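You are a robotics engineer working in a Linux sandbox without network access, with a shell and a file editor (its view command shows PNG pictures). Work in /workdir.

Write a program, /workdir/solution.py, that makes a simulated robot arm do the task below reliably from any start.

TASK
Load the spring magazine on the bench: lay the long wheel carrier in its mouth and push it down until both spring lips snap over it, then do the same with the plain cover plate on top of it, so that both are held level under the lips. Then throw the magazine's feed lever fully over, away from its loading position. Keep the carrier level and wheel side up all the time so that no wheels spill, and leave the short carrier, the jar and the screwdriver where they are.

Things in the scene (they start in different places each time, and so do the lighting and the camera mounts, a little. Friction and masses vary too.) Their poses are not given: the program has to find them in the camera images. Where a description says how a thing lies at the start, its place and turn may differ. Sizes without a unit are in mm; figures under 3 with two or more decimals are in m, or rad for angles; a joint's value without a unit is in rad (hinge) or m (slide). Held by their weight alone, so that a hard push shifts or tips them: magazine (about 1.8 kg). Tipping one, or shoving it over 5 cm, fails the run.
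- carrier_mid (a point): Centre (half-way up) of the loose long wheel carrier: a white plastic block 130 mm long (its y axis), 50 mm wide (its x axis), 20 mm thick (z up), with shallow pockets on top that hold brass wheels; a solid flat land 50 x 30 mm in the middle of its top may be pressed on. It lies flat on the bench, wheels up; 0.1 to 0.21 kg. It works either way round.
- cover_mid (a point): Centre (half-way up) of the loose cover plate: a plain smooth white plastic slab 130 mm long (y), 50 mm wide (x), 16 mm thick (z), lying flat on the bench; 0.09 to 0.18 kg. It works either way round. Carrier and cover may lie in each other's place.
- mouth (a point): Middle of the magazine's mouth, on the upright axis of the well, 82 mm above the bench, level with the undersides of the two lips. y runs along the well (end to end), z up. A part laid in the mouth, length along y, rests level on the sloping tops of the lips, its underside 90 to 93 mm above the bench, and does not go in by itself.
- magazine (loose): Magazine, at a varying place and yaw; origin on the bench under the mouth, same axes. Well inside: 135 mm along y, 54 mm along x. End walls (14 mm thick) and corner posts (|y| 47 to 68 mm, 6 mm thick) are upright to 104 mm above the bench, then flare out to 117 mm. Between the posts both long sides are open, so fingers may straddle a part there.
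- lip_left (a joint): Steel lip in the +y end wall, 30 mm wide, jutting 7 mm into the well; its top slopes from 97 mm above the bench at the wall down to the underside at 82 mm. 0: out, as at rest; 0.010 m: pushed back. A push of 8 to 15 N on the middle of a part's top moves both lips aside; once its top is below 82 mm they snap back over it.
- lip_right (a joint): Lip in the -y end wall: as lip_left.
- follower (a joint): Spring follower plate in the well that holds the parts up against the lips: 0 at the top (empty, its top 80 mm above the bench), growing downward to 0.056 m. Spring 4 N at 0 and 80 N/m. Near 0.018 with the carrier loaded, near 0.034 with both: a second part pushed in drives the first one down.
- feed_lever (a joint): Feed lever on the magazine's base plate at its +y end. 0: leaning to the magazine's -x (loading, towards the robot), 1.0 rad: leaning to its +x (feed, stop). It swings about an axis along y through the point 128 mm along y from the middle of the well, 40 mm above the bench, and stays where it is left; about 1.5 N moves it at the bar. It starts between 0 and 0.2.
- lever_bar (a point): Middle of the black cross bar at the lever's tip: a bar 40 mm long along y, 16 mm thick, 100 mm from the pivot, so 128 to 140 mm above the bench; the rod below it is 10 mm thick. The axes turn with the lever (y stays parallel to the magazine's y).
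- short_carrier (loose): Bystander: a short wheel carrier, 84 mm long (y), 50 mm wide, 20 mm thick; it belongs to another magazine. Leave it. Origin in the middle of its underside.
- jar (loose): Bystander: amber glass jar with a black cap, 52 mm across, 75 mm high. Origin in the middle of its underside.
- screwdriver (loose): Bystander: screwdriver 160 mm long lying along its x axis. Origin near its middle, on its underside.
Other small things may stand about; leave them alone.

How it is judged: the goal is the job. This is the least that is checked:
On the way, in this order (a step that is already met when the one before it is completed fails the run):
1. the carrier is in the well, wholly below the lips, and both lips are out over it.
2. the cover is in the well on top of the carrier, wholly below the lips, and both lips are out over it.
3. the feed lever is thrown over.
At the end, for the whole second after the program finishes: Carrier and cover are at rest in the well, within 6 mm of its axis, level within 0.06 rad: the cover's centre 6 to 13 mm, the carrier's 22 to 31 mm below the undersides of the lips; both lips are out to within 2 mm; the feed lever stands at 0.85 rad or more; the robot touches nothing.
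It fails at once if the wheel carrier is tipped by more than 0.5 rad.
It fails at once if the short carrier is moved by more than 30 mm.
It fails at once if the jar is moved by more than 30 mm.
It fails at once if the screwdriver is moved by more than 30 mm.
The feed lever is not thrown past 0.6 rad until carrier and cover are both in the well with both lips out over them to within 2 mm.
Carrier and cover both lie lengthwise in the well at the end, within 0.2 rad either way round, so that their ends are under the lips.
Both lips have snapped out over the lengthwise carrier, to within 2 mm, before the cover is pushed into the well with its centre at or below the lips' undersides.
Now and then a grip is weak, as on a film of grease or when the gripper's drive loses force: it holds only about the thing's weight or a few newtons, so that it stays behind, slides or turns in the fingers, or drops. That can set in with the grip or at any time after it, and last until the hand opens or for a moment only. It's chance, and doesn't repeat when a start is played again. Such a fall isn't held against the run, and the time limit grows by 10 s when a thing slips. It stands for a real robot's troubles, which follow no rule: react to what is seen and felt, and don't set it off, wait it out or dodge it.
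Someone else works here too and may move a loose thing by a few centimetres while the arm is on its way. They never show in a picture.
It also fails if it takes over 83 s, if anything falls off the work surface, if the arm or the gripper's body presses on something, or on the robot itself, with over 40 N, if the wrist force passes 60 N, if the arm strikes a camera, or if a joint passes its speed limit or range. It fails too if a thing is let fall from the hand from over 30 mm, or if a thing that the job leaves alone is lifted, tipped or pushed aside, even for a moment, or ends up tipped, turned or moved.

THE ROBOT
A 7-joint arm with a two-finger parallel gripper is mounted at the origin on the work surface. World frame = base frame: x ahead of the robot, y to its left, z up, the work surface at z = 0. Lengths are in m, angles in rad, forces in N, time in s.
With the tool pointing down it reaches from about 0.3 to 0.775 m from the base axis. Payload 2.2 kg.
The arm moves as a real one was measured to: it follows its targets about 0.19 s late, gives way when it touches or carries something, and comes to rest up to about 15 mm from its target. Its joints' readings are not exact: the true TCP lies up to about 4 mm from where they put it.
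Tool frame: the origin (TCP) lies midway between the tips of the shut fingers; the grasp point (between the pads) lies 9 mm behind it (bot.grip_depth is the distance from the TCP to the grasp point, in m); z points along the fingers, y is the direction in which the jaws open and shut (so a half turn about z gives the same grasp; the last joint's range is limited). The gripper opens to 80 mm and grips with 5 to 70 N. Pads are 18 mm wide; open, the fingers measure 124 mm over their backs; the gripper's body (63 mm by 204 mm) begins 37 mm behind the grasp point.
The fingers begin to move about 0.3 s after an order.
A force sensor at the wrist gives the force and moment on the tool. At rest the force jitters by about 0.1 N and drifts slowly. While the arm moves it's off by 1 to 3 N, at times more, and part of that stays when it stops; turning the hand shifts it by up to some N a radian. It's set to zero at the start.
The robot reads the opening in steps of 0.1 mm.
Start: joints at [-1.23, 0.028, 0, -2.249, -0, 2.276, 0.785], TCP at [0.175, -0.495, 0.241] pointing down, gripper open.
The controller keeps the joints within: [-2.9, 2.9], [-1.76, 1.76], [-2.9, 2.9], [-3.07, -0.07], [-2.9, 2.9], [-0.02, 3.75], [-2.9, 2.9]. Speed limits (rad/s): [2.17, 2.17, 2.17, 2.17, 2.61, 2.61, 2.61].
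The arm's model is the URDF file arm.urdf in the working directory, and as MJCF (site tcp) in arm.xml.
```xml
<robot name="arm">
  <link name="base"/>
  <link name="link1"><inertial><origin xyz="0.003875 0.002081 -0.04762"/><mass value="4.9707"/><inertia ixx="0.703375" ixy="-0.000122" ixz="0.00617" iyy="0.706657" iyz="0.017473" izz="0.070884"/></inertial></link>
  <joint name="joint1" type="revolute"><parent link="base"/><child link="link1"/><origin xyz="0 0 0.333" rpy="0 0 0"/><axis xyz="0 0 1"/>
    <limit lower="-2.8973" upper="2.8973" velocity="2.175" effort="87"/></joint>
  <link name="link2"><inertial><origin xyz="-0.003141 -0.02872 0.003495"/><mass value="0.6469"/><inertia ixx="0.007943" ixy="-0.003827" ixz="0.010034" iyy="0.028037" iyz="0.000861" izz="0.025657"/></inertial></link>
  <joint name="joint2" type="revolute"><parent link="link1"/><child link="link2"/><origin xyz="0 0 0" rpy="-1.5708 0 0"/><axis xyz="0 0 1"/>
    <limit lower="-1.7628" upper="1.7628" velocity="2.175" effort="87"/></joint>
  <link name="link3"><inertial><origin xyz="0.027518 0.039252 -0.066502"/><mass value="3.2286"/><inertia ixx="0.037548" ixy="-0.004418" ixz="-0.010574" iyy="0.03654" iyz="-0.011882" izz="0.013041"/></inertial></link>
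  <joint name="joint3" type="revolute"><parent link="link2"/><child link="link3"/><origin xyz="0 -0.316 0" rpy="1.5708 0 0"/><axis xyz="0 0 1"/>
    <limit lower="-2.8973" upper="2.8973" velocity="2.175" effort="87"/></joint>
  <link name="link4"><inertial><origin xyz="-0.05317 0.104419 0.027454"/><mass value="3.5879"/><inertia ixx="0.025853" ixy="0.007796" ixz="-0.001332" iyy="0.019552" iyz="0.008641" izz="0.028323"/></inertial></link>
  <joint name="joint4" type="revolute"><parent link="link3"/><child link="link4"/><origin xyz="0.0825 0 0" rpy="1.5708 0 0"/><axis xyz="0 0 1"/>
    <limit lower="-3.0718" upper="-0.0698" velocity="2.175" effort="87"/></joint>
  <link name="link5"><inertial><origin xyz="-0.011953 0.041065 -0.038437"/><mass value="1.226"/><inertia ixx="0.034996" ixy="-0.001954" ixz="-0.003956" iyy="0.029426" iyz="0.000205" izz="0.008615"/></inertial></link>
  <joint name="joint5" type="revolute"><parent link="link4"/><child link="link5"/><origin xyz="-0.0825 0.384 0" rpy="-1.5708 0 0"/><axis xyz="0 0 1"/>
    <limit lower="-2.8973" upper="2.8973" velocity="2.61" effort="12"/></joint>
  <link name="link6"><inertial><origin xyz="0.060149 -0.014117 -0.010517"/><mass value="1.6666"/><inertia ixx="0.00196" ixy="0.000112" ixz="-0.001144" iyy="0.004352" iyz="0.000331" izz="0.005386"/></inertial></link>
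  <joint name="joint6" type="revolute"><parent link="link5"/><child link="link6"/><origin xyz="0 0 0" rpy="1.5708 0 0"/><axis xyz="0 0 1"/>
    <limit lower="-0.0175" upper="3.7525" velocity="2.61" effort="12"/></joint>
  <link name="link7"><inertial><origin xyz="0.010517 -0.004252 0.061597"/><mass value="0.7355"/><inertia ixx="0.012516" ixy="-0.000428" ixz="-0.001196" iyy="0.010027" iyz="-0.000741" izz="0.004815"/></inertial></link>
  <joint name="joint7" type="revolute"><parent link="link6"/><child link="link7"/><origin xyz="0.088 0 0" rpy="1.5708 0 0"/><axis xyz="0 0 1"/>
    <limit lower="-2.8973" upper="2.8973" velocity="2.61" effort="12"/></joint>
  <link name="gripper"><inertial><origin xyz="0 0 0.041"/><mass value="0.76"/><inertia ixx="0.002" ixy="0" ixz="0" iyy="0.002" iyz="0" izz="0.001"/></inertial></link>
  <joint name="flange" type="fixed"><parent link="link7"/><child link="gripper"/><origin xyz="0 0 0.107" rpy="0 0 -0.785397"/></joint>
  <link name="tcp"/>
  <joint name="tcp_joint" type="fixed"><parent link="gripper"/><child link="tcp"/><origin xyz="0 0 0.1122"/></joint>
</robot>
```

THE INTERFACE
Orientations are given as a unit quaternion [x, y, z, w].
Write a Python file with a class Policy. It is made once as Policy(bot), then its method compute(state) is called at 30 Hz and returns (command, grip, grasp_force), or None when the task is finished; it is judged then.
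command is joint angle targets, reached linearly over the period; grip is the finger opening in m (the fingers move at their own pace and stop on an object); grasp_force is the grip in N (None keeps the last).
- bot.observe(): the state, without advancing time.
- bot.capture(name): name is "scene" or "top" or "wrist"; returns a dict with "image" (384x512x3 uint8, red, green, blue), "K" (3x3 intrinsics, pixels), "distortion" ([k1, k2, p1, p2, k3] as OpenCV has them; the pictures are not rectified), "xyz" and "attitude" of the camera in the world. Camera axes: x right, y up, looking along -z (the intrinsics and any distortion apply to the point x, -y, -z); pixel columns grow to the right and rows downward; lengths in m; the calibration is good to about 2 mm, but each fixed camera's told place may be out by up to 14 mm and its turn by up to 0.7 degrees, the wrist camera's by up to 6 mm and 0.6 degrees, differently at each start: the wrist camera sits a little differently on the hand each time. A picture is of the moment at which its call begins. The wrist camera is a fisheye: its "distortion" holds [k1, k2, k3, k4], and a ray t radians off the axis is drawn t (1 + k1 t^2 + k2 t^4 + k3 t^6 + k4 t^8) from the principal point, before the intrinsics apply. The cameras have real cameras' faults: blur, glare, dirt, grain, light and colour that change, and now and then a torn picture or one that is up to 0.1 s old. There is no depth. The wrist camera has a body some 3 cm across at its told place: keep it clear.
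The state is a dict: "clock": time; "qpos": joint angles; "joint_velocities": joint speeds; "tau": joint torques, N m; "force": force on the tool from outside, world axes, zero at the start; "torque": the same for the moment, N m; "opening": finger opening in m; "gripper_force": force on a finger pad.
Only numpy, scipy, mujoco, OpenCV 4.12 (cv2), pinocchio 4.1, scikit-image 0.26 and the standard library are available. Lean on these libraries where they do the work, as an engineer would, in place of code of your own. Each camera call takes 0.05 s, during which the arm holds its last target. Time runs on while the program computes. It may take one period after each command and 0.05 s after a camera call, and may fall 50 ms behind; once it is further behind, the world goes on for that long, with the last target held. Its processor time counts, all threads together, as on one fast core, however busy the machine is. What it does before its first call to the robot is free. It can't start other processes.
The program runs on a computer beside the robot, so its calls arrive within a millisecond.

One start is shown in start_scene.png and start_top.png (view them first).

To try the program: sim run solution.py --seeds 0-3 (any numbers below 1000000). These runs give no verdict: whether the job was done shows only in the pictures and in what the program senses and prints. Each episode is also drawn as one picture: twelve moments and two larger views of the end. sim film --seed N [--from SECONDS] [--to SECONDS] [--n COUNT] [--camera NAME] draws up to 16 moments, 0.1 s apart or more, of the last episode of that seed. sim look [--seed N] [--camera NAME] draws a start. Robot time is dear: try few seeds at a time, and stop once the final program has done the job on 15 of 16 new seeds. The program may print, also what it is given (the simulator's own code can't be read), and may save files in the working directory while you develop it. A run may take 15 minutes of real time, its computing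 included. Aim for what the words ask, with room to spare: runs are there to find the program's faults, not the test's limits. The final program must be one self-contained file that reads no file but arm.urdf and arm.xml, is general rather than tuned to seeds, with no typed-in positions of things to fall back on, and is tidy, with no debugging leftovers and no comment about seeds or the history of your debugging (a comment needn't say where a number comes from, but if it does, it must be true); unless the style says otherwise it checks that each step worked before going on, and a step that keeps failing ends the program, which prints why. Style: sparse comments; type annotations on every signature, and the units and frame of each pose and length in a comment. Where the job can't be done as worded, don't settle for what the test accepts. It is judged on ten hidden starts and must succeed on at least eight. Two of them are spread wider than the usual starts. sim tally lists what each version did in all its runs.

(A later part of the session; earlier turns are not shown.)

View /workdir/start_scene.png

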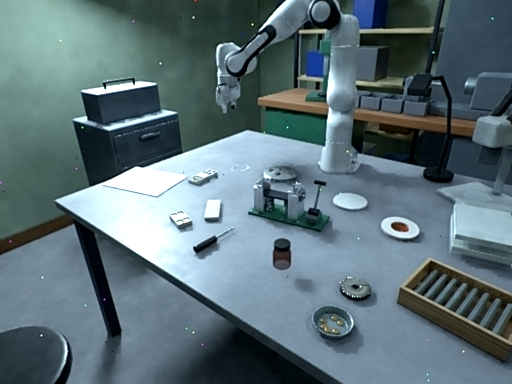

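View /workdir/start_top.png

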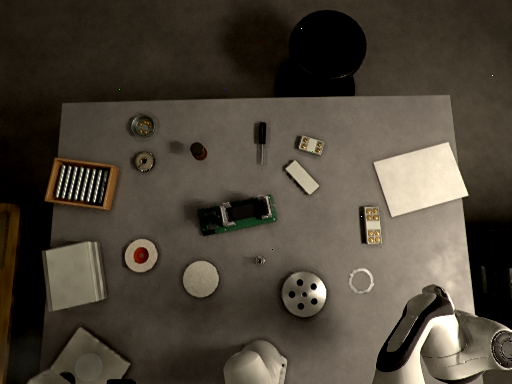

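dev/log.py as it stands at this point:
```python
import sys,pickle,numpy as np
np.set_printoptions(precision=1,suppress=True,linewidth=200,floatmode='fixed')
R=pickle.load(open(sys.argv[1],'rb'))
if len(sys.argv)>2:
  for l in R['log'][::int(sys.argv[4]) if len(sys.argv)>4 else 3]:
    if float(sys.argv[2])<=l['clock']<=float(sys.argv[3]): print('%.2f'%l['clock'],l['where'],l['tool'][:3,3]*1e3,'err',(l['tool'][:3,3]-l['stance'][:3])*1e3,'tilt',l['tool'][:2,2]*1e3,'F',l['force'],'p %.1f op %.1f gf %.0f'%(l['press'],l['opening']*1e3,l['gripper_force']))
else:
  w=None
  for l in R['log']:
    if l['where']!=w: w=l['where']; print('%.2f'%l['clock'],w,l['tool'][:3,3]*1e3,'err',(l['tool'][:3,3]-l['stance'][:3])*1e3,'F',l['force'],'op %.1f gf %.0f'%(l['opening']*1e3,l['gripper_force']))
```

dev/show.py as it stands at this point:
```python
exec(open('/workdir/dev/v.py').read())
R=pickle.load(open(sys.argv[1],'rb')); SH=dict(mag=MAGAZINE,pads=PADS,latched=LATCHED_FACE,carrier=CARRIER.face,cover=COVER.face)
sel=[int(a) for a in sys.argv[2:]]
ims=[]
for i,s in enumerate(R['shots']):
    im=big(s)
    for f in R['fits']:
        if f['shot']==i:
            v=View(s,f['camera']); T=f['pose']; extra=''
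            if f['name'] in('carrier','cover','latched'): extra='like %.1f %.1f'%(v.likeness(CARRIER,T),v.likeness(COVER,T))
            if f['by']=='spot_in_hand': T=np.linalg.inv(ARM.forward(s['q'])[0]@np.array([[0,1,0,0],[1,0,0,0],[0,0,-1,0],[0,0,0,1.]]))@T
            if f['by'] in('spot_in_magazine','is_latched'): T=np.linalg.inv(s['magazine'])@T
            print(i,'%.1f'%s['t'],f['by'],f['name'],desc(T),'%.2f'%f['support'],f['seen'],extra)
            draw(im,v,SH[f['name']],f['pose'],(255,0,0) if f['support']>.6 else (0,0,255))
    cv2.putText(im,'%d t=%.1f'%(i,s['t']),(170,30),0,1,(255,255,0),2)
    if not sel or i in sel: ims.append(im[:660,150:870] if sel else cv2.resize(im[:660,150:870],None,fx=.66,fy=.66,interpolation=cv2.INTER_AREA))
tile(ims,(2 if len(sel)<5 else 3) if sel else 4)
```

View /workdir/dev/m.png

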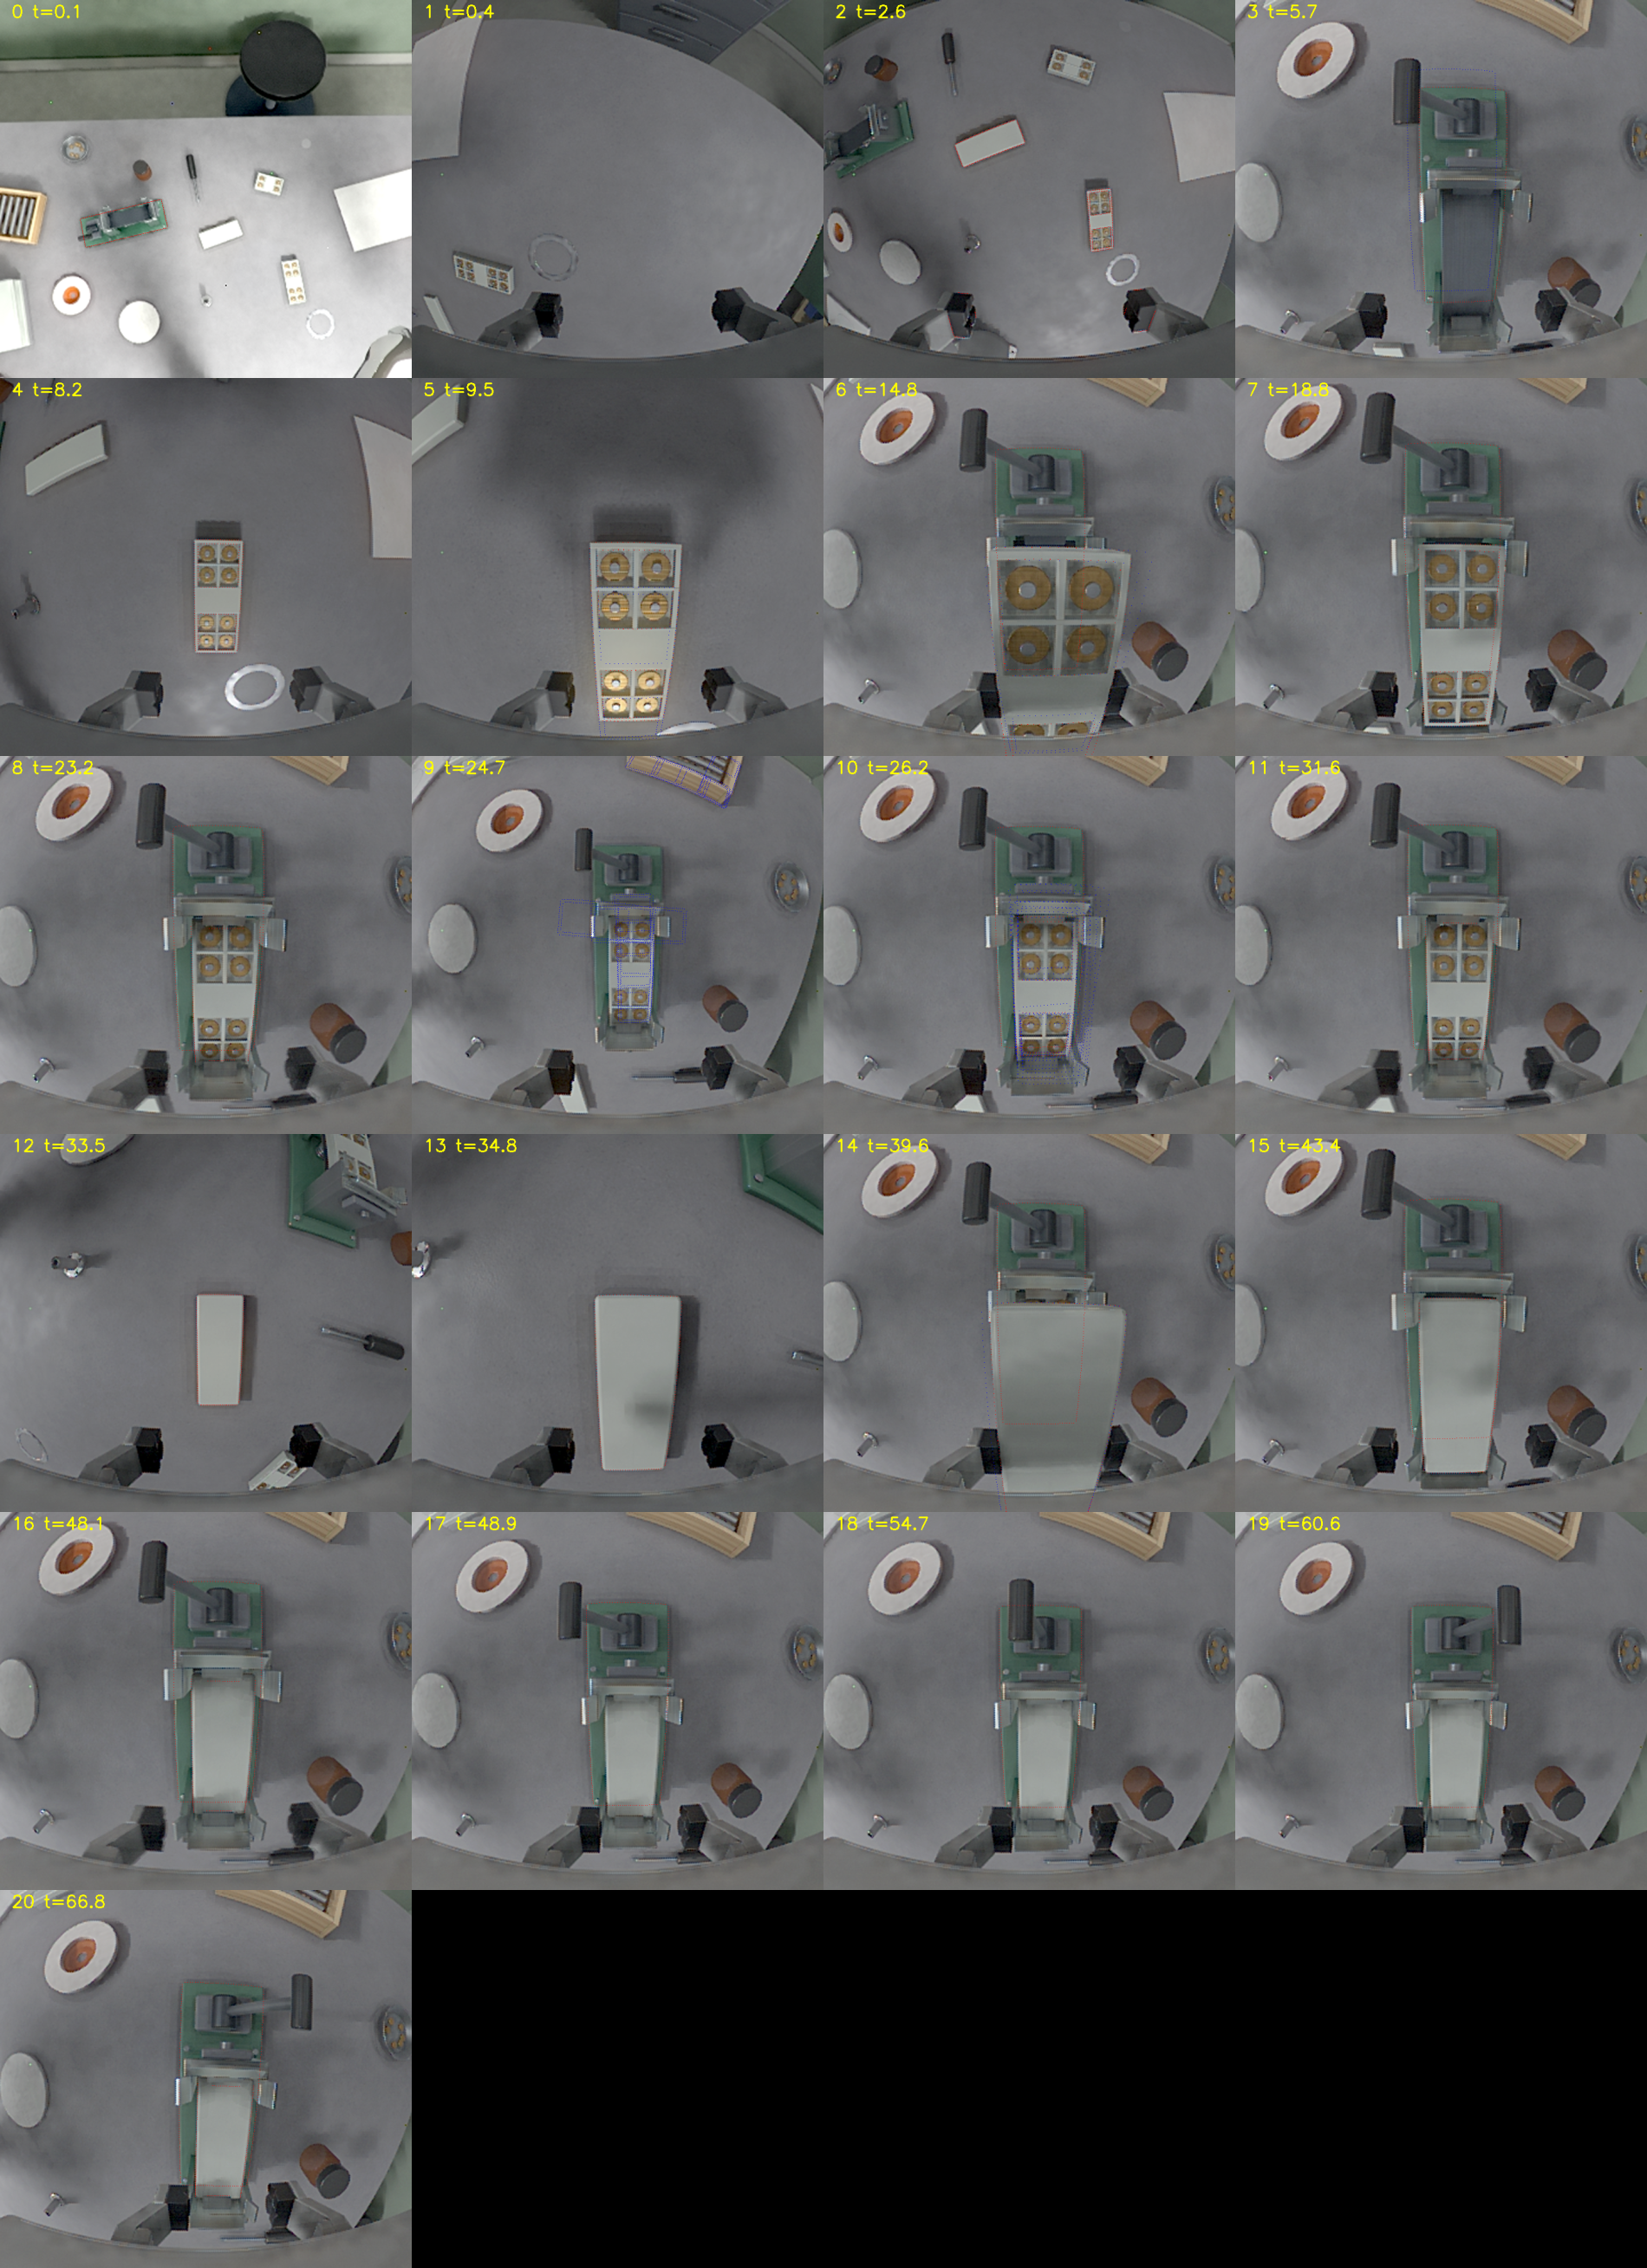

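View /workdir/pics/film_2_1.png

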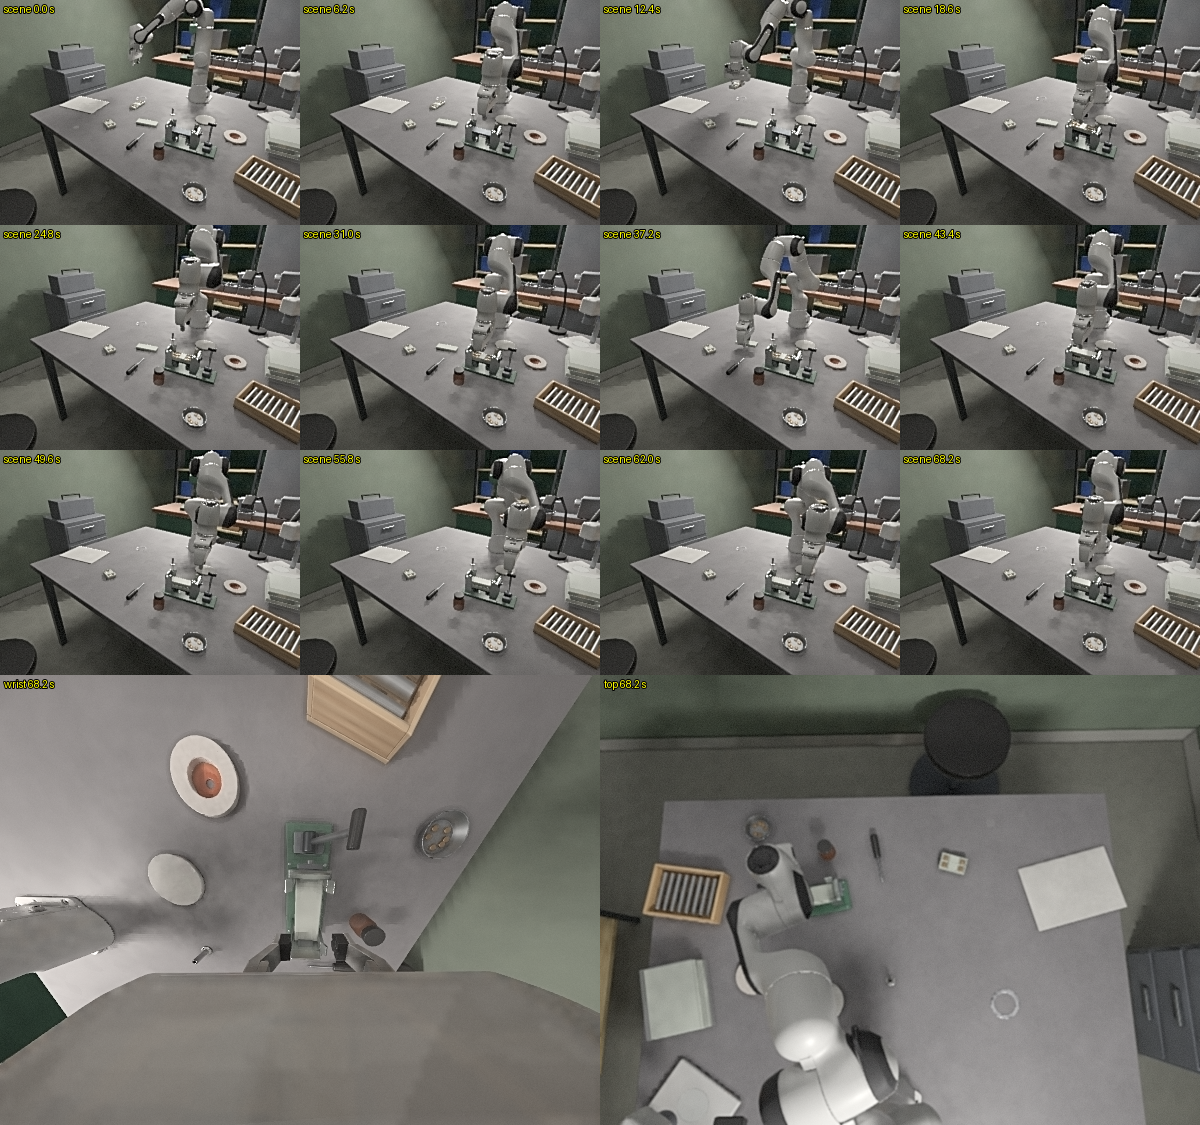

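```bash
cd /workdir; f=data/r_215559841.pkl; python3 dev/log.py $f 15.8 22.4 3| cut -d' ' -f1,3-; echo; python3 dev/log.py $f 44.2 47.2 3| cut -d' ' -f1,3-; echo; python3 dev/log.py $f 51.4 52.8 2| cut -d' ' -f1,3-;echo; python3 dev/log.py $f 57 58.7 2| cut -d' ' -f1,3-; echo; python3 dev/log.py $f 63 64.8 2| cut -d' ' -f1,3-; python3 dev/show.py $f 7 8 15 16 >/dev/null
```

View /workdir/dev/m.png

```text
15.83 [599.8 214.8 130.1] err [ 0.7 -0.4  2.8] tilt [0.4 2.7] F [-0.7  1.1 -1.6] p 0.0 op 49.8 gf 31
15.93 [599.5 214.8 129.3] err [ 0.4 -0.3  6.7] tilt [-0.9  3.4] F [-0.7  1.4 -0.9] p 0.0 op 49.8 gf 31
16.03 [599.4 214.9 125.9] err [ 0.3 -0.3  9.8] tilt [-1.9  3.7] F [-1.1  0.9 -0.9] p 0.0 op 49.8 gf 31
16.13 [599.5 214.9 119.3] err [ 0.4 -0.3 10.6] tilt [-1.8  4.0] F [-1.8  0.7 -1.7] p 0.0 op 49.8 gf 31
16.23 [599.4 214.9 110.9] err [ 0.3 -0.3  8.7] tilt [-2.1  4.1] F [-0.8  2.0 -1.8] p 0.0 op 49.8 gf 31
16.33 [599.2 215.0 102.9] err [ 0.1 -0.2  5.5] tilt [-2.6  4.1] F [-0.5  1.2 -1.3] p 0.0 op 49.8 gf 31
16.43 [599.2 215.3  98.0] err [0.1 0.1 2.8] tilt [-1.8  4.5] F [-1.3  1.1  1.7] p 0.0 op 49.8 gf 31
16.53 [599.6 215.5  97.8] err [0.5 0.3 3.1] tilt [0.3 5.2] F [-1.8  0.7  1.3] p 0.0 op 49.8 gf 31
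16.63 [599.6 215.5  97.8] err [0.5 0.3 3.1] tilt [0.4 5.3] F [-1.5  0.7  1.1] p 0.0 op 49.8 gf 31
16.73 [599.6 215.5  97.8] err [0.5 0.3 3.1] tilt [0.4 5.3] F [-1.6  0.6  1.3] p 0.0 op 49.8 gf 31
16.83 [599.6 215.5  97.8] err [0.5 0.3 3.1] tilt [0.4 5.3] F [-1.6  0.7  1.1] p 0.0 op 49.8 gf 31
16.93 [599.6 215.5  97.8] err [0.5 0.3 3.1] tilt [0.3 5.4] F [-1.2  0.7  1.5] p 0.0 op 49.8 gf 31
17.03 [599.6 215.5  97.8] err [0.4 0.3 3.0] tilt [0.2 5.5] F [-0.9  0.5  1.7] p 0.0 op 49.8 gf 31
17.13 [599.5 215.5  97.7] err [0.4 0.3 3.0] tilt [0.0 5.6] F [-0.9  0.7  2.0] p 0.0 op 49.8 gf 31
17.23 [599.5 215.5  97.7] err [0.4 0.3 3.0] tilt [-0.1  5.8] F [-0.4  0.8  2.2] p 0.0 op 49.8 gf 31
17.33 [599.5 215.5  97.7] err [0.4 0.3 2.9] tilt [-0.2  5.8] F [-0.5  0.9  2.4] p 0.0 op 49.8 gf 31
17.43 [599.5 215.4  97.6] err [0.3 0.3 2.9] tilt [-0.3  5.9] F [-0.4  1.0  2.8] p 0.0 op 49.8 gf 31
17.53 [599.3 215.4  97.3] err [0.2 0.2 2.5] tilt [-0.8  5.7] F [0.3 1.3 2.8] p 0.0 op 49.8 gf 31
17.63 [598.7 215.2  95.9] err [-0.5  0.0  1.1] tilt [-3.1  5.0] F [-0.9  1.1  0.4] p 0.0 op 53.2 gf 0
17.73 [597.2 214.7  92.6] err [-1.9 -0.5 -2.1] tilt [-8.4  3.2] F [-0.4  2.0  0.0] p 0.0 op 62.2 gf 0
17.83 [596.9 214.5  90.5] err [-2.3 -0.6 -4.2] tilt [-9.5  2.8] F [-0.7  1.5 -0.2] p 0.0 op 67.3 gf 0
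17.93 [597.6 214.8  90.6] err [-1.5 -0.4 -5.5] tilt [-6.1  4.0] F [-0.3  1.8  0.1] p 0.0 op 68.0 gf 0
18.03 [598.2 215.0  91.7] err [ -0.8  -0.3 -11.7] tilt [-3.6  4.9] F [-0.8  1.6 -1.0] p 0.0 op 68.0 gf 0
18.13 [600.6 216.0  98.7] err [  1.6   0.5 -17.5] tilt [6.5 8.5] F [-0.5  1.9 -1.0] p 0.0 op 68.0 gf 0
18.23 [602.1 217.1 112.3] err [  3.3   1.4 -18.5] tilt [13.4 11.1] F [-0.7  1.6  0.4] p 0.0 op 68.0 gf 0
18.33 [600.6 217.6 127.9] err [  1.9   1.7 -14.2] tilt [8.5 9.4] F [1.4 1.6 0.2] p 0.0 op 68.0 gf 0
18.43 [598.8 217.6 140.2] err [ 0.1  1.6 -6.9] tilt [2.4 7.3] F [-0.4  1.2  1.5] p 0.0 op 68.0 gf 0
18.53 [598.1 217.1 145.4] err [-0.6  1.1 -2.2] tilt [0.1 6.3] F [-1.1  1.2  1.7] p 0.0 op 68.0 gf 0
18.63 [598.2 216.3 145.2] err [-0.5  0.4 -2.4] tilt [-0.4  5.6] F [-0.6  1.2 -0.4] p 0.0 op 68.0 gf 0
18.73 [598.3 216.0 145.2] err [-0.3 -0.0 -2.3] tilt [-0.4  5.3] F [-0.5  0.8 -0.3] p 0.0 op 68.0 gf 0
19.06 [598.4 216.0 145.2] err [-0.3 -0.0  1.5] tilt [-0.4  5.3] F [-0.6  1.1 -0.3] p 0.0 op 68.0 gf 0
19.16 [597.9 215.8 143.6] err [-0.7 -0.1  8.9] tilt [-2.6  4.5] F [-1.4  0.2  0.7] p 0.0 op 68.0 gf 0
19.26 [597.6 215.7 136.4] err [-1.1 -0.3  9.5] tilt [-5.7  3.3] F [0.0 0.2 0.1] p 0.0 op 68.0 gf 0
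19.36 [598.1 215.8 128.0] err [-0.5 -0.2  3.0] tilt [-4.4  3.2] F [-0.4  0.9 -1.3] p 0.0 op 61.9 gf 0
19.46 [598.7 215.8 124.9] err [ 0.0 -0.1 -0.1] tilt [-2.1  2.8] F [-0.4  0.9 -0.7] p 0.0 op 52.3 gf 0
19.56 [598.9 215.7 125.1] err [ 0.2 -0.2  0.1] tilt [-1.4  1.9] F [-0.5  1.0 -0.1] p 0.0 op 42.3 gf 0
19.66 [598.9 215.6 125.1] err [ 0.3 -0.3  0.1] tilt [-1.2  1.3] F [-1.0  1.0  0.2] p 0.0 op 32.4 gf 0
19.76 [598.9 215.6 125.1] err [ 0.3 -0.3  0.1] tilt [-1.0  0.9] F [-0.6  1.0  0.2] p 0.0 op 22.3 gf 0
19.86 [598.9 215.6 125.1] err [ 0.3 -0.4  0.1] tilt [-0.9  0.6] F [-0.7  1.0  0.2] p 0.0 op 12.4 gf 0
19.96 [598.9 215.5 125.1] err [ 0.3 -0.4  1.3] tilt [-0.9  0.4] F [-0.8  1.1  0.2] p 0.1 op 2.9 gf 0
20.06 [598.8 215.5 124.8] err [ 0.2 -0.5  4.5] tilt [-1.2 -0.0] F [-1.3  1.2  1.8] p 0.4 op 0.5 gf 0
20.16 [599.0 215.5 121.5] err [ 0.4 -0.5  4.7] tilt [-0.4 -0.3] F [-1.0  1.7  0.8] p 0.7 op 0.5 gf 0
20.26 [599.1 215.5 117.5] err [ 0.5 -0.5  4.1] tilt [-0.1 -0.5] F [-0.2  1.7  0.2] p 1.0 op 0.5 gf 0
20.36 [599.0 215.4 113.2] err [ 0.4 -0.5  3.4] tilt [-0.5 -0.9] F [-1.2  1.4  2.7] p 1.3 op 0.5 gf 2
20.46 [599.5 215.6 110.9] err [ 0.8 -0.4  4.6] tilt [ 1.5 -0.3] F [-0.6  1.2  3.1] p 1.6 op 0.5 gf 2
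20.56 [599.6 215.7 109.9] err [ 1.0 -0.2  7.1] tilt [ 2.4 -0.0] F [-1.5  0.7  4.6] p 1.9 op 0.5 gf 2
20.66 [599.5 215.8 107.6] err [ 0.9 -0.1  8.3] tilt [ 2.1 -0.4] F [-1.3  0.0  4.9] p 2.2 op 0.5 gf 2
20.76 [599.5 215.8 105.2] err [ 0.8 -0.1  9.4] tilt [ 2.2 -0.4] F [-1.5  0.8  5.8] p 2.5 op 0.5 gf 3
20.86 [599.1 216.0 102.4] err [ 0.5  0.1 10.1] tilt [ 1.4 -0.4] F [-0.7  0.5  1.2] p 2.8 op 0.5 gf 0
20.96 [598.9 216.0  96.9] err [0.3 0.1 8.1] tilt [ 1.1 -0.5] F [-0.5  1.4  3.4] p 3.1 op 0.5 gf 2
21.06 [598.9 216.0  91.8] err [0.3 0.1 6.5] tilt [ 1.9 -0.2] F [-0.3  1.2  4.1] p 3.4 op 0.5 gf 2
21.16 [598.8 216.0  87.6] err [0.2 0.1 5.8] tilt [ 2.3 -0.1] F [0.6 1.6 3.8] p 3.7 op 0.5 gf 2
21.26 [598.6 215.9  84.2] err [-0.0 -0.0  5.9] tilt [ 2.1 -0.2] F [0.2 1.8 4.3] p 4.0 op 0.5 gf 2
21.36 [598.1 215.7  80.4] err [-0.6 -0.2  5.6] tilt [ 0.5 -0.7] F [0.3 1.3 3.4] p 4.3 op 0.5 gf 2
21.46 [597.6 215.6  76.0] err [-1.1 -0.4  4.6] tilt [-0.6 -1.2] F [0.1 1.6 4.1] p 4.6 op 0.5 gf 2
21.56 [597.5 215.6  71.8] err [-1.1 -0.4  2.0] tilt [-0.7 -1.2] F [-0.3  0.9  4.1] p 5.5 op 0.5 gf 2
21.66 [597.5 215.6  68.9] err [-1.1 -0.3 -0.8] tilt [-1.1 -1.3] F [0.3 1.7 3.3] p 5.5 op 0.5 gf 2
21.76 [597.5 215.6  68.9] err [-1.1 -0.3 -0.8] tilt [-1.1 -1.3] F [-0.9  1.1  4.5] p 5.5 op 0.5 gf 2
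21.86 [597.5 215.6  68.9] err [-1.1 -0.3 -2.6] tilt [-1.1 -1.3] F [-0.8  1.1  4.6] p 0.0 op 0.5 gf 2
21.96 [598.2 215.8  70.4] err [-0.5 -0.1 -9.0] tilt [ 1.1 -0.5] F [-1.9  0.8  1.8] p 0.0 op 0.5 gf 2
22.06 [599.7 216.4  79.6] err [  1.1   0.5 -10.8] tilt [5.4 1.1] F [-1.5 -0.4  1.5] p 0.0 op 0.5 gf 1
22.16 [600.4 216.8  92.7] err [ 1.8  0.8 -5.6] tilt [5.9 1.4] F [0.1 1.7 0.4] p 0.0 op 0.5 gf 0
22.26 [600.4 216.9 100.7] err [1.7 1.0 0.7] tilt [4.8 1.1] F [0.4 1.6 1.8] p 0.0 op 0.5 gf 0
22.36 [599.2 216.6 100.1] err [ 0.6  0.6 -1.4] tilt [ 0.5 -0.4] F [-0.7  0.8  0.4] p 0.0 op 0.5 gf 0

44.27 [598.5 216.2 124.4] err [ 0.1  0.2 -0.6] tilt [0.0 2.0] F [-0.9  1.2  0.2] p 0.0 op 32.4 gf 0
44.38 [598.5 216.2 124.4] err [ 0.2  0.2 -0.6] tilt [0.1 1.6] F [-0.7  1.2  0.2] p 0.0 op 22.3 gf 0
44.48 [598.5 216.2 124.4] err [ 0.2  0.1 -0.6] tilt [0.2 1.3] F [-0.7  1.2  0.2] p 0.0 op 12.4 gf 0
44.58 [598.5 216.1 124.4] err [0.2 0.1 0.5] tilt [0.3 1.1] F [-0.6  1.0  0.1] p 0.1 op 2.9 gf 0
44.67 [598.4 216.1 124.1] err [0.1 0.1 3.8] tilt [-0.0  0.9] F [-0.6  1.1  1.2] p 0.4 op 0.5 gf 0
44.77 [597.9 215.9 121.6] err [-0.4 -0.1  4.8] tilt [-2.4 -0.1] F [-0.5  1.1 -0.3] p 0.7 op 0.5 gf 0
44.88 [597.9 215.9 118.8] err [-0.4 -0.2  5.5] tilt [-2.8 -0.3] F [-0.3  0.5  0.3] p 1.0 op 0.5 gf 0
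44.98 [598.1 216.0 115.4] err [-0.2 -0.1  5.5] tilt [-1.8  0.0] F [-0.6  0.5 -0.5] p 1.3 op 0.5 gf 0
45.08 [598.2 216.0 111.3] err [-0.2 -0.1  5.0] tilt [-1.6  0.0] F [-1.3  1.0  0.4] p 1.6 op 0.5 gf 0
45.17 [598.4 216.0 107.9] err [ 0.1 -0.0  5.0] tilt [-0.3  0.3] F [-1.3  1.5  4.4] p 1.9 op 0.5 gf 2
45.27 [598.8 216.2 106.9] err [0.5 0.1 7.6] tilt [1.6 0.9] F [-1.4  1.5  5.1] p 2.2 op 0.5 gf 2
45.38 [599.0 216.2 106.0] err [ 0.7  0.2 10.2] tilt [2.5 1.2] F [-1.1  1.3  5.9] p 2.5 op 0.5 gf 3
45.48 [599.0 216.3 104.3] err [ 0.7  0.2 12.0] tilt [2.7 1.3] F [-1.1  1.3  7.2] p 2.8 op 0.5 gf 3
45.58 [598.9 216.3 101.5] err [ 0.5  0.3 12.6] tilt [2.5 1.1] F [-0.7  1.2  6.4] p 3.1 op 0.5 gf 3
45.67 [598.6 216.4  97.0] err [ 0.3  0.4 11.7] tilt [2.1 1.0] F [-0.2  1.1  3.9] p 3.4 op 0.5 gf 2
45.77 [598.3 216.3  91.5] err [0.0 0.3 9.6] tilt [1.7 0.7] F [0.2 1.3 4.5] p 3.7 op 0.5 gf 2
45.88 [598.1 216.2  86.5] err [-0.2  0.2  8.1] tilt [1.4 0.5] F [-0.2  0.9  4.7] p 4.0 op 0.5 gf 2
45.98 [597.9 216.2  82.3] err [-0.4  0.1  6.7] tilt [0.5 0.2] F [1.0 0.9 3.7] p 4.6 op 0.5 gf 2
46.08 [597.8 216.1  78.1] err [-0.5  0.1  2.5] tilt [-0.6 -0.2] F [0.6 2.1 2.4] p 5.8 op 0.5 gf 2
46.17 [597.5 216.0  77.2] err [-0.8 -0.0  1.6] tilt [-1.5 -0.5] F [-0.9  1.1  3.9] p 7.0 op 0.5 gf 2
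46.27 [597.5 216.0  77.1] err [-0.8 -0.0  1.5] tilt [-1.6 -0.6] F [0.0 1.3 3.9] p 8.2 op 0.5 gf 2
46.38 [597.3 216.0  76.6] err [-1.0 -0.1  1.0] tilt [-2.3 -0.9] F [0.3 1.7 3.8] p 9.4 op 0.5 gf 2
46.48 [596.9 215.8  75.4] err [-1.5 -0.3 -0.2] tilt [-4.2 -1.5] F [0.4 2.0 4.9] p 9.4 op 0.5 gf 2
46.58 [596.2 215.6  73.8] err [-2.1 -0.5 -1.9] tilt [-6.6 -2.4] F [-0.0  1.1  4.0] p 9.4 op 0.5 gf 2
46.67 [595.9 215.5  72.8] err [-2.4 -0.6 -4.5] tilt [-7.6 -2.8] F [0.1 1.5 4.0] p 3.4 op 0.5 gf 2
46.77 [596.6 215.7  73.9] err [ -1.7  -0.3 -10.7] tilt [-5.6 -2.0] F [-1.9 -0.3  2.4] p 0.0 op 0.5 gf 2
46.88 [599.7 216.8  82.8] err [  1.4   0.8 -11.2] tilt [6.4 2.3] F [-2.5  1.2  1.5] p 0.0 op 0.5 gf 1
46.98 [601.9 217.6  96.7] err [ 3.6  1.6 -2.8] tilt [13.9  5.0] F [-1.9  1.7  2.3] p 0.0 op 0.5 gf 0
47.08 [601.2 217.4 104.6] err [2.9 1.3 4.5] tilt [9.7 3.5] F [-0.4  1.9  1.8] p 0.0 op 0.5 gf 0
47.17 [599.5 216.7 103.3] err [1.1 0.8 0.3] tilt [3.0 1.1] F [-0.7  1.3 -0.2] p 0.0 op 0.5 gf 0

51.41 [531.1 332.3 121.5] err [1.5 0.7 1.3] tilt [3.6 0.7] F [-0.3  1.2  0.2] p 0.0 op 40.1 gf 0
51.48 [530.9 332.2 121.2] err [0.7 0.5 1.1] tilt [2.9 0.6] F [-0.6  1.2  0.5] p 0.0 op 40.1 gf 0
51.54 [530.6 332.1 121.0] err [-1.8 -0.1  0.8] tilt [2.2 0.5] F [-0.6  0.7  0.1] p 0.0 op 40.1 gf 0
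51.61 [530.4 332.0 120.7] err [-5.2 -1.0  0.5] tilt [ 0.5 -0.0] F [-1.1  1.3  0.4] p 0.0 op 40.1 gf 0
51.67 [531.4 332.0 120.2] err [-6.5 -1.4  0.1] tilt [-2.7 -1.5] F [-0.8  0.7  0.1] p 0.0 op 40.1 gf 0
51.74 [533.8 332.4 120.1] err [-4.6 -1.1 -0.0] tilt [-3.6 -2.1] F [-0.5  1.4  0.2] p 0.0 op 40.1 gf 0
51.81 [536.1 333.1 120.3] err [-2.5 -0.5  0.1] tilt [-2.1 -1.2] F [0.2 1.5 0.2] p 0.0 op 40.1 gf 0
51.88 [536.6 333.4 120.5] err [-2.6 -0.3  0.0] tilt [-1.4 -0.7] F [-0.7  1.3  1.0] p 0.0 op 40.1 gf 0
51.94 [536.8 333.5 120.5] err [-3.6 -0.5 -0.4] tilt [-1.1 -0.5] F [-1.3  0.8 -0.1] p 0.0 op 40.1 gf 0
52.01 [537.7 334.0 121.0] err [-4.4 -0.4 -0.6] tilt [-0.3  0.0] F [-1.3  0.4  0.6] p 0.0 op 40.1 gf 0
52.08 [539.4 334.5 121.7] err [-4.9 -0.4 -0.8] tilt [0.2 0.3] F [-1.5  0.7 -0.6] p 0.0 op 40.1 gf 0
52.14 [541.4 334.8 122.4] err [-5.6 -0.6 -1.1] tilt [-0.7 -0.3] F [-4.1  1.1  2.7] p 0.0 op 40.1 gf 2
52.21 [542.9 335.3 123.3] err [-7.1 -0.9 -1.2] tilt [-3.2 -1.7] F [-2.9  0.4  1.1] p 0.0 op 40.1 gf 1
52.27 [545.0 335.7 124.3] err [-8.4 -1.2 -1.2] tilt [-4.7 -2.6] F [-3.7  0.9  1.1] p 0.0 op 40.1 gf 1
52.34 [547.9 336.3 125.7] err [-9.3 -1.5 -0.8] tilt [-4.5 -2.5] F [-2.8  1.5  2.6] p 0.0 op 40.1 gf 1
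52.41 [551.6 337.1 127.4] err [-9.7 -1.6 -0.0] tilt [-3.2 -1.7] F [-3.2  1.7  2.9] p 0.0 op 40.1 gf 1
52.48 [555.8 338.0 128.9] err [-9.9 -1.7  0.8] tilt [-1.8 -0.8] F [-3.8  1.2  2.3] p 0.0 op 40.1 gf 1
52.54 [560.4 338.8 129.9] err [3.0 0.5 0.4] tilt [-0.9 -0.3] F [-3.1  0.3  3.3] p 0.0 op 40.1 gf 1
52.61 [564.8 339.6 130.2] err [10.4  2.0  0.7] tilt [0.4 0.5] F [1.2 0.8 2.7] p 0.0 op 40.1 gf 1
52.67 [564.0 339.4 129.3] err [13.9  2.8 -0.2] tilt [3.3 2.3] F [0.6 0.6 1.1] p 0.0 op 40.1 gf 0
52.74 [559.0 338.9 127.9] err [12.0  3.0 -1.7] tilt [7.2 4.7] F [-0.3  1.5 -0.1] p 0.0 op 40.1 gf 0

57.02 [553.9 337.9 128.0] err [-3.4 -0.0  1.2] tilt [3.1 2.3] F [-0.9  0.9  0.4] p 0.0 op 40.1 gf 0
57.09 [554.4 337.8 128.0] err [-5.8 -0.8  1.1] tilt [0.1 0.5] F [-1.5  0.9  0.3] p 0.0 op 40.1 gf 0
57.16 [556.8 338.0 128.1] err [-4.8 -0.9  1.3] tilt [-2.0 -0.8] F [-1.0  1.3 -0.4] p 0.0 op 40.1 gf 0
57.23 [559.8 338.5 128.4] err [-1.8 -0.5  1.5] tilt [-1.6 -0.5] F [-0.4  2.2 -0.9] p 0.0 op 40.1 gf 0
57.29 [561.4 338.9 128.5] err [-0.6 -0.1  1.6] tilt [-0.1  0.4] F [ 0.5  1.3 -0.0] p 0.0 op 40.1 gf 0
57.36 [561.4 339.0 128.5] err [-1.4 -0.2  1.5] tilt [-0.1  0.4] F [-0.6  1.3  0.3] p 0.0 op 40.1 gf 0
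57.42 [561.6 339.1 128.4] err [-2.4 -0.4  1.1] tilt [-0.0  0.4] F [-1.0  1.3  0.3] p 0.0 op 40.1 gf 0
57.49 [562.3 339.5 128.0] err [-3.4 -0.4  0.6] tilt [0.3 0.6] F [-1.4  1.0  0.6] p 0.0 op 40.1 gf 0
57.56 [563.5 340.0 127.6] err [-4.2 -0.3 -0.1] tilt [0.2 0.6] F [-1.1  1.2  0.2] p 0.0 op 40.1 gf 0
57.62 [565.2 340.5 127.3] err [-4.8 -0.4 -0.7] tilt [-0.2  0.4] F [-2.6  1.1  1.7] p 0.0 op 40.1 gf 1
57.69 [566.7 340.7 127.4] err [-5.9 -0.7 -0.8] tilt [-2.4 -1.0] F [-2.4  1.0  1.2] p 0.0 op 40.1 gf 1
57.76 [568.7 341.1 127.8] err [-6.8 -0.9 -0.5] tilt [-3.5 -1.6] F [-2.1  1.6  0.9] p 0.0 op 40.1 gf 1
57.83 [571.3 341.7 128.4] err [-7.4 -1.1 -0.1] tilt [-3.4 -1.6] F [-1.8  0.8  1.3] p 0.0 op 40.1 gf 1
57.89 [574.4 342.4 128.9] err [-7.6 -1.1  0.5] tilt [-2.4 -0.9] F [-2.4  1.9  1.4] p 0.0 op 40.1 gf 1
57.96 [577.9 343.2 129.4] err [-7.7 -1.2  1.1] tilt [-1.3 -0.3] F [-3.3  1.6  1.9] p 0.0 op 40.1 gf 1
58.02 [581.5 344.0 129.8] err [-7.7 -1.2  1.8] tilt [-0.6  0.1] F [-3.2  1.6  2.1] p 0.0 op 40.1 gf 1
58.09 [585.2 344.6 129.8] err [-7.7 -1.3  2.1] tilt [-0.5  0.2] F [-2.4  0.4  1.8] p 0.0 op 40.1 gf 1
58.16 [588.9 345.2 129.3] err [-7.7 -1.6  2.2] tilt [-0.7  0.1] F [-2.7  0.6  1.0] p 0.0 op 40.1 gf 1
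58.23 [592.7 345.8 128.3] err [-7.7 -1.9  2.0] tilt [-1.0 -0.1] F [-2.5  1.6  0.6] p 0.0 op 40.1 gf 1
58.29 [596.6 346.4 127.2] err [-7.5 -2.1  1.7] tilt [-1.1 -0.2] F [-2.1  1.8  0.3] p 0.0 op 40.1 gf 1
58.36 [600.4 347.2 126.0] err [-7.3 -2.2  1.5] tilt [-1.2 -0.2] F [-2.2  1.6  1.8] p 0.0 op 40.1 gf 1
58.42 [604.2 348.0 124.9] err [-7.1 -2.1  1.4] tilt [-1.1 -0.1] F [-1.7  0.8  1.9] p 0.0 op 40.1 gf 1
58.49 [607.9 348.8 124.2] err [ 2.5  0.6 -0.3] tilt [-1.0 -0.0] F [-2.9  0.3  1.9] p 0.0 op 40.1 gf 1
58.56 [611.1 349.6 123.4] err [ 8.8  2.1 -1.1] tilt [-0.2  0.4] F [2.0 1.5 2.6] p 0.0 op 40.1 gf 1
58.62 [610.3 349.6 122.6] err [12.2  3.0 -1.9] tilt [2.7 2.1] F [0.9 0.6 0.6] p 0.0 op 40.1 gf 0
58.69 [606.2 349.4 122.1] err [11.2  3.4 -2.4] tilt [7.1 4.6] F [-0.1  0.1  0.5] p 0.0 op 40.1 gf 0

63.04 [607.8 349.6 125.0] err [-2.0 -0.2  1.4] tilt [-0.9 -0.5] F [-0.5  1.1  0.0] p 0.0 op 40.1 gf 0
63.11 [609.4 350.1 124.8] err [-0.7  0.4  1.2] tilt [0.4 0.3] F [-0.1  1.0  0.6] p 0.0 op 40.1 gf 0
63.17 [609.4 350.1 124.7] err [-1.0  0.3  1.3] tilt [0.3 0.3] F [-0.7  0.9  0.3] p 0.0 op 40.1 gf 0
63.24 [609.4 350.2 124.6] err [-1.5  0.2  1.3] tilt [0.3 0.2] F [-0.7  1.1  0.4] p 0.0 op 40.1 gf 0
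63.31 [609.7 350.3 124.2] err [-1.9  0.2  1.1] tilt [0.3 0.2] F [-0.3  0.7  0.5] p 0.0 op 40.1 gf 0
63.38 [610.2 350.6 123.7] err [-2.1  0.3  0.8] tilt [0.5 0.4] F [-1.0  0.5  0.4] p 0.0 op 40.1 gf 0
63.44 [611.0 350.9 123.0] err [-2.3  0.4  0.4] tilt [0.5 0.4] F [-1.4  0.5  0.8] p 0.0 op 40.1 gf 1
63.51 [611.6 351.0 122.8] err [-2.6  0.3  0.5] tilt [-0.7 -0.3] F [-1.5  0.4  1.1] p 0.0 op 40.1 gf 1
63.58 [612.3 351.0 122.8] err [-3.0  0.1  0.9] tilt [-2.1 -1.1] F [-2.1  0.9  0.6] p 0.0 op 40.1 gf 1
63.64 [613.0 351.2 122.5] err [-3.5 -0.0  1.1] tilt [-2.9 -1.5] F [-2.2  1.0  1.1] p 0.0 op 40.1 gf 1
63.71 [614.1 351.4 122.2] err [-3.6 -0.1  1.2] tilt [-2.5 -1.3] F [-1.9  1.4  1.3] p 0.0 op 40.1 gf 1
63.77 [615.5 351.6 121.8] err [-3.5 -0.1  1.3] tilt [-1.6 -0.8] F [-1.5  1.1  1.3] p 0.0 op 40.1 gf 1
63.84 [617.0 351.9 121.3] err [-3.3 -0.1  1.3] tilt [-0.7 -0.3] F [-2.0  2.1  0.8] p 0.0 op 40.1 gf 1
63.91 [618.5 352.2 120.7] err [-3.1 -0.1  1.3] tilt [-0.2 -0.0] F [-1.7  1.7  1.4] p 0.0 op 40.1 gf 1
63.98 [620.0 352.5 120.1] err [-3.0 -0.1  1.4] tilt [-0.0  0.1] F [-2.2  1.5  1.2] p 0.0 op 40.1 gf 1
64.04 [621.4 352.9 119.5] err [-2.9 -0.1  1.4] tilt [0.0 0.1] F [-2.3  1.7  1.3] p 0.0 op 40.1 gf 1
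64.11 [622.8 353.2 118.9] err [-2.8 -0.1  1.4] tilt [0.0 0.1] F [-1.9  2.3  1.3] p 0.0 op 40.1 gf 1
64.17 [624.2 353.5 118.3] err [-2.8 -0.1  1.5] tilt [0.1 0.1] F [-2.8  1.6  1.1] p 0.0 op 40.1 gf 1
64.24 [625.5 353.7 117.7] err [-2.7 -0.1  1.5] tilt [-0.1  0.0] F [-3.7  1.5  3.4] p 0.0 op 40.1 gf 2
64.31 [626.2 353.8 117.6] err [-3.2 -0.3  2.1] tilt [-2.0 -1.0] F [-3.1  0.5  2.4] p 0.0 op 40.1 gf 2
64.38 [627.1 353.8 117.6] err [-3.5 -0.6  2.8] tilt [-3.1 -1.7] F [-3.7  1.2  2.6] p 0.0 op 40.1 gf 2
64.44 [628.2 353.8 117.5] err [-3.5 -0.8  3.2] tilt [-3.0 -1.6] F [-3.5  0.3  3.8] p 0.0 op 40.1 gf 2
64.51 [629.6 353.9 117.5] err [0.1 0.0 0.0] tilt [-2.2 -1.1] F [-3.4  0.3  4.3] p 0.0 op 40.1 gf 2
64.58 [631.1 354.0 117.4] err [ 3.4  0.5 -0.1] tilt [-1.1 -0.5] F [-3.7 -0.5  4.7] p 0.0 op 40.1 gf 2
64.64 [631.6 354.0 117.7] err [7.8 1.4 0.2] tilt [0.4 0.3] F [-1.3  0.7  2.7] p 0.0 op 40.1 gf 1
64.71 [630.4 354.0 117.7] err [10.6  2.3  0.2] tilt [5.1 3.0] F [0.8 1.9 0.9] p 0.0 op 40.1 gf 0
64.78 [626.6 353.3 116.6] err [ 8.6  2.1 -0.8] tilt [8.3 4.8] F [-0.1  0.5  1.0] p 0.0 op 40.1 gf 0
```

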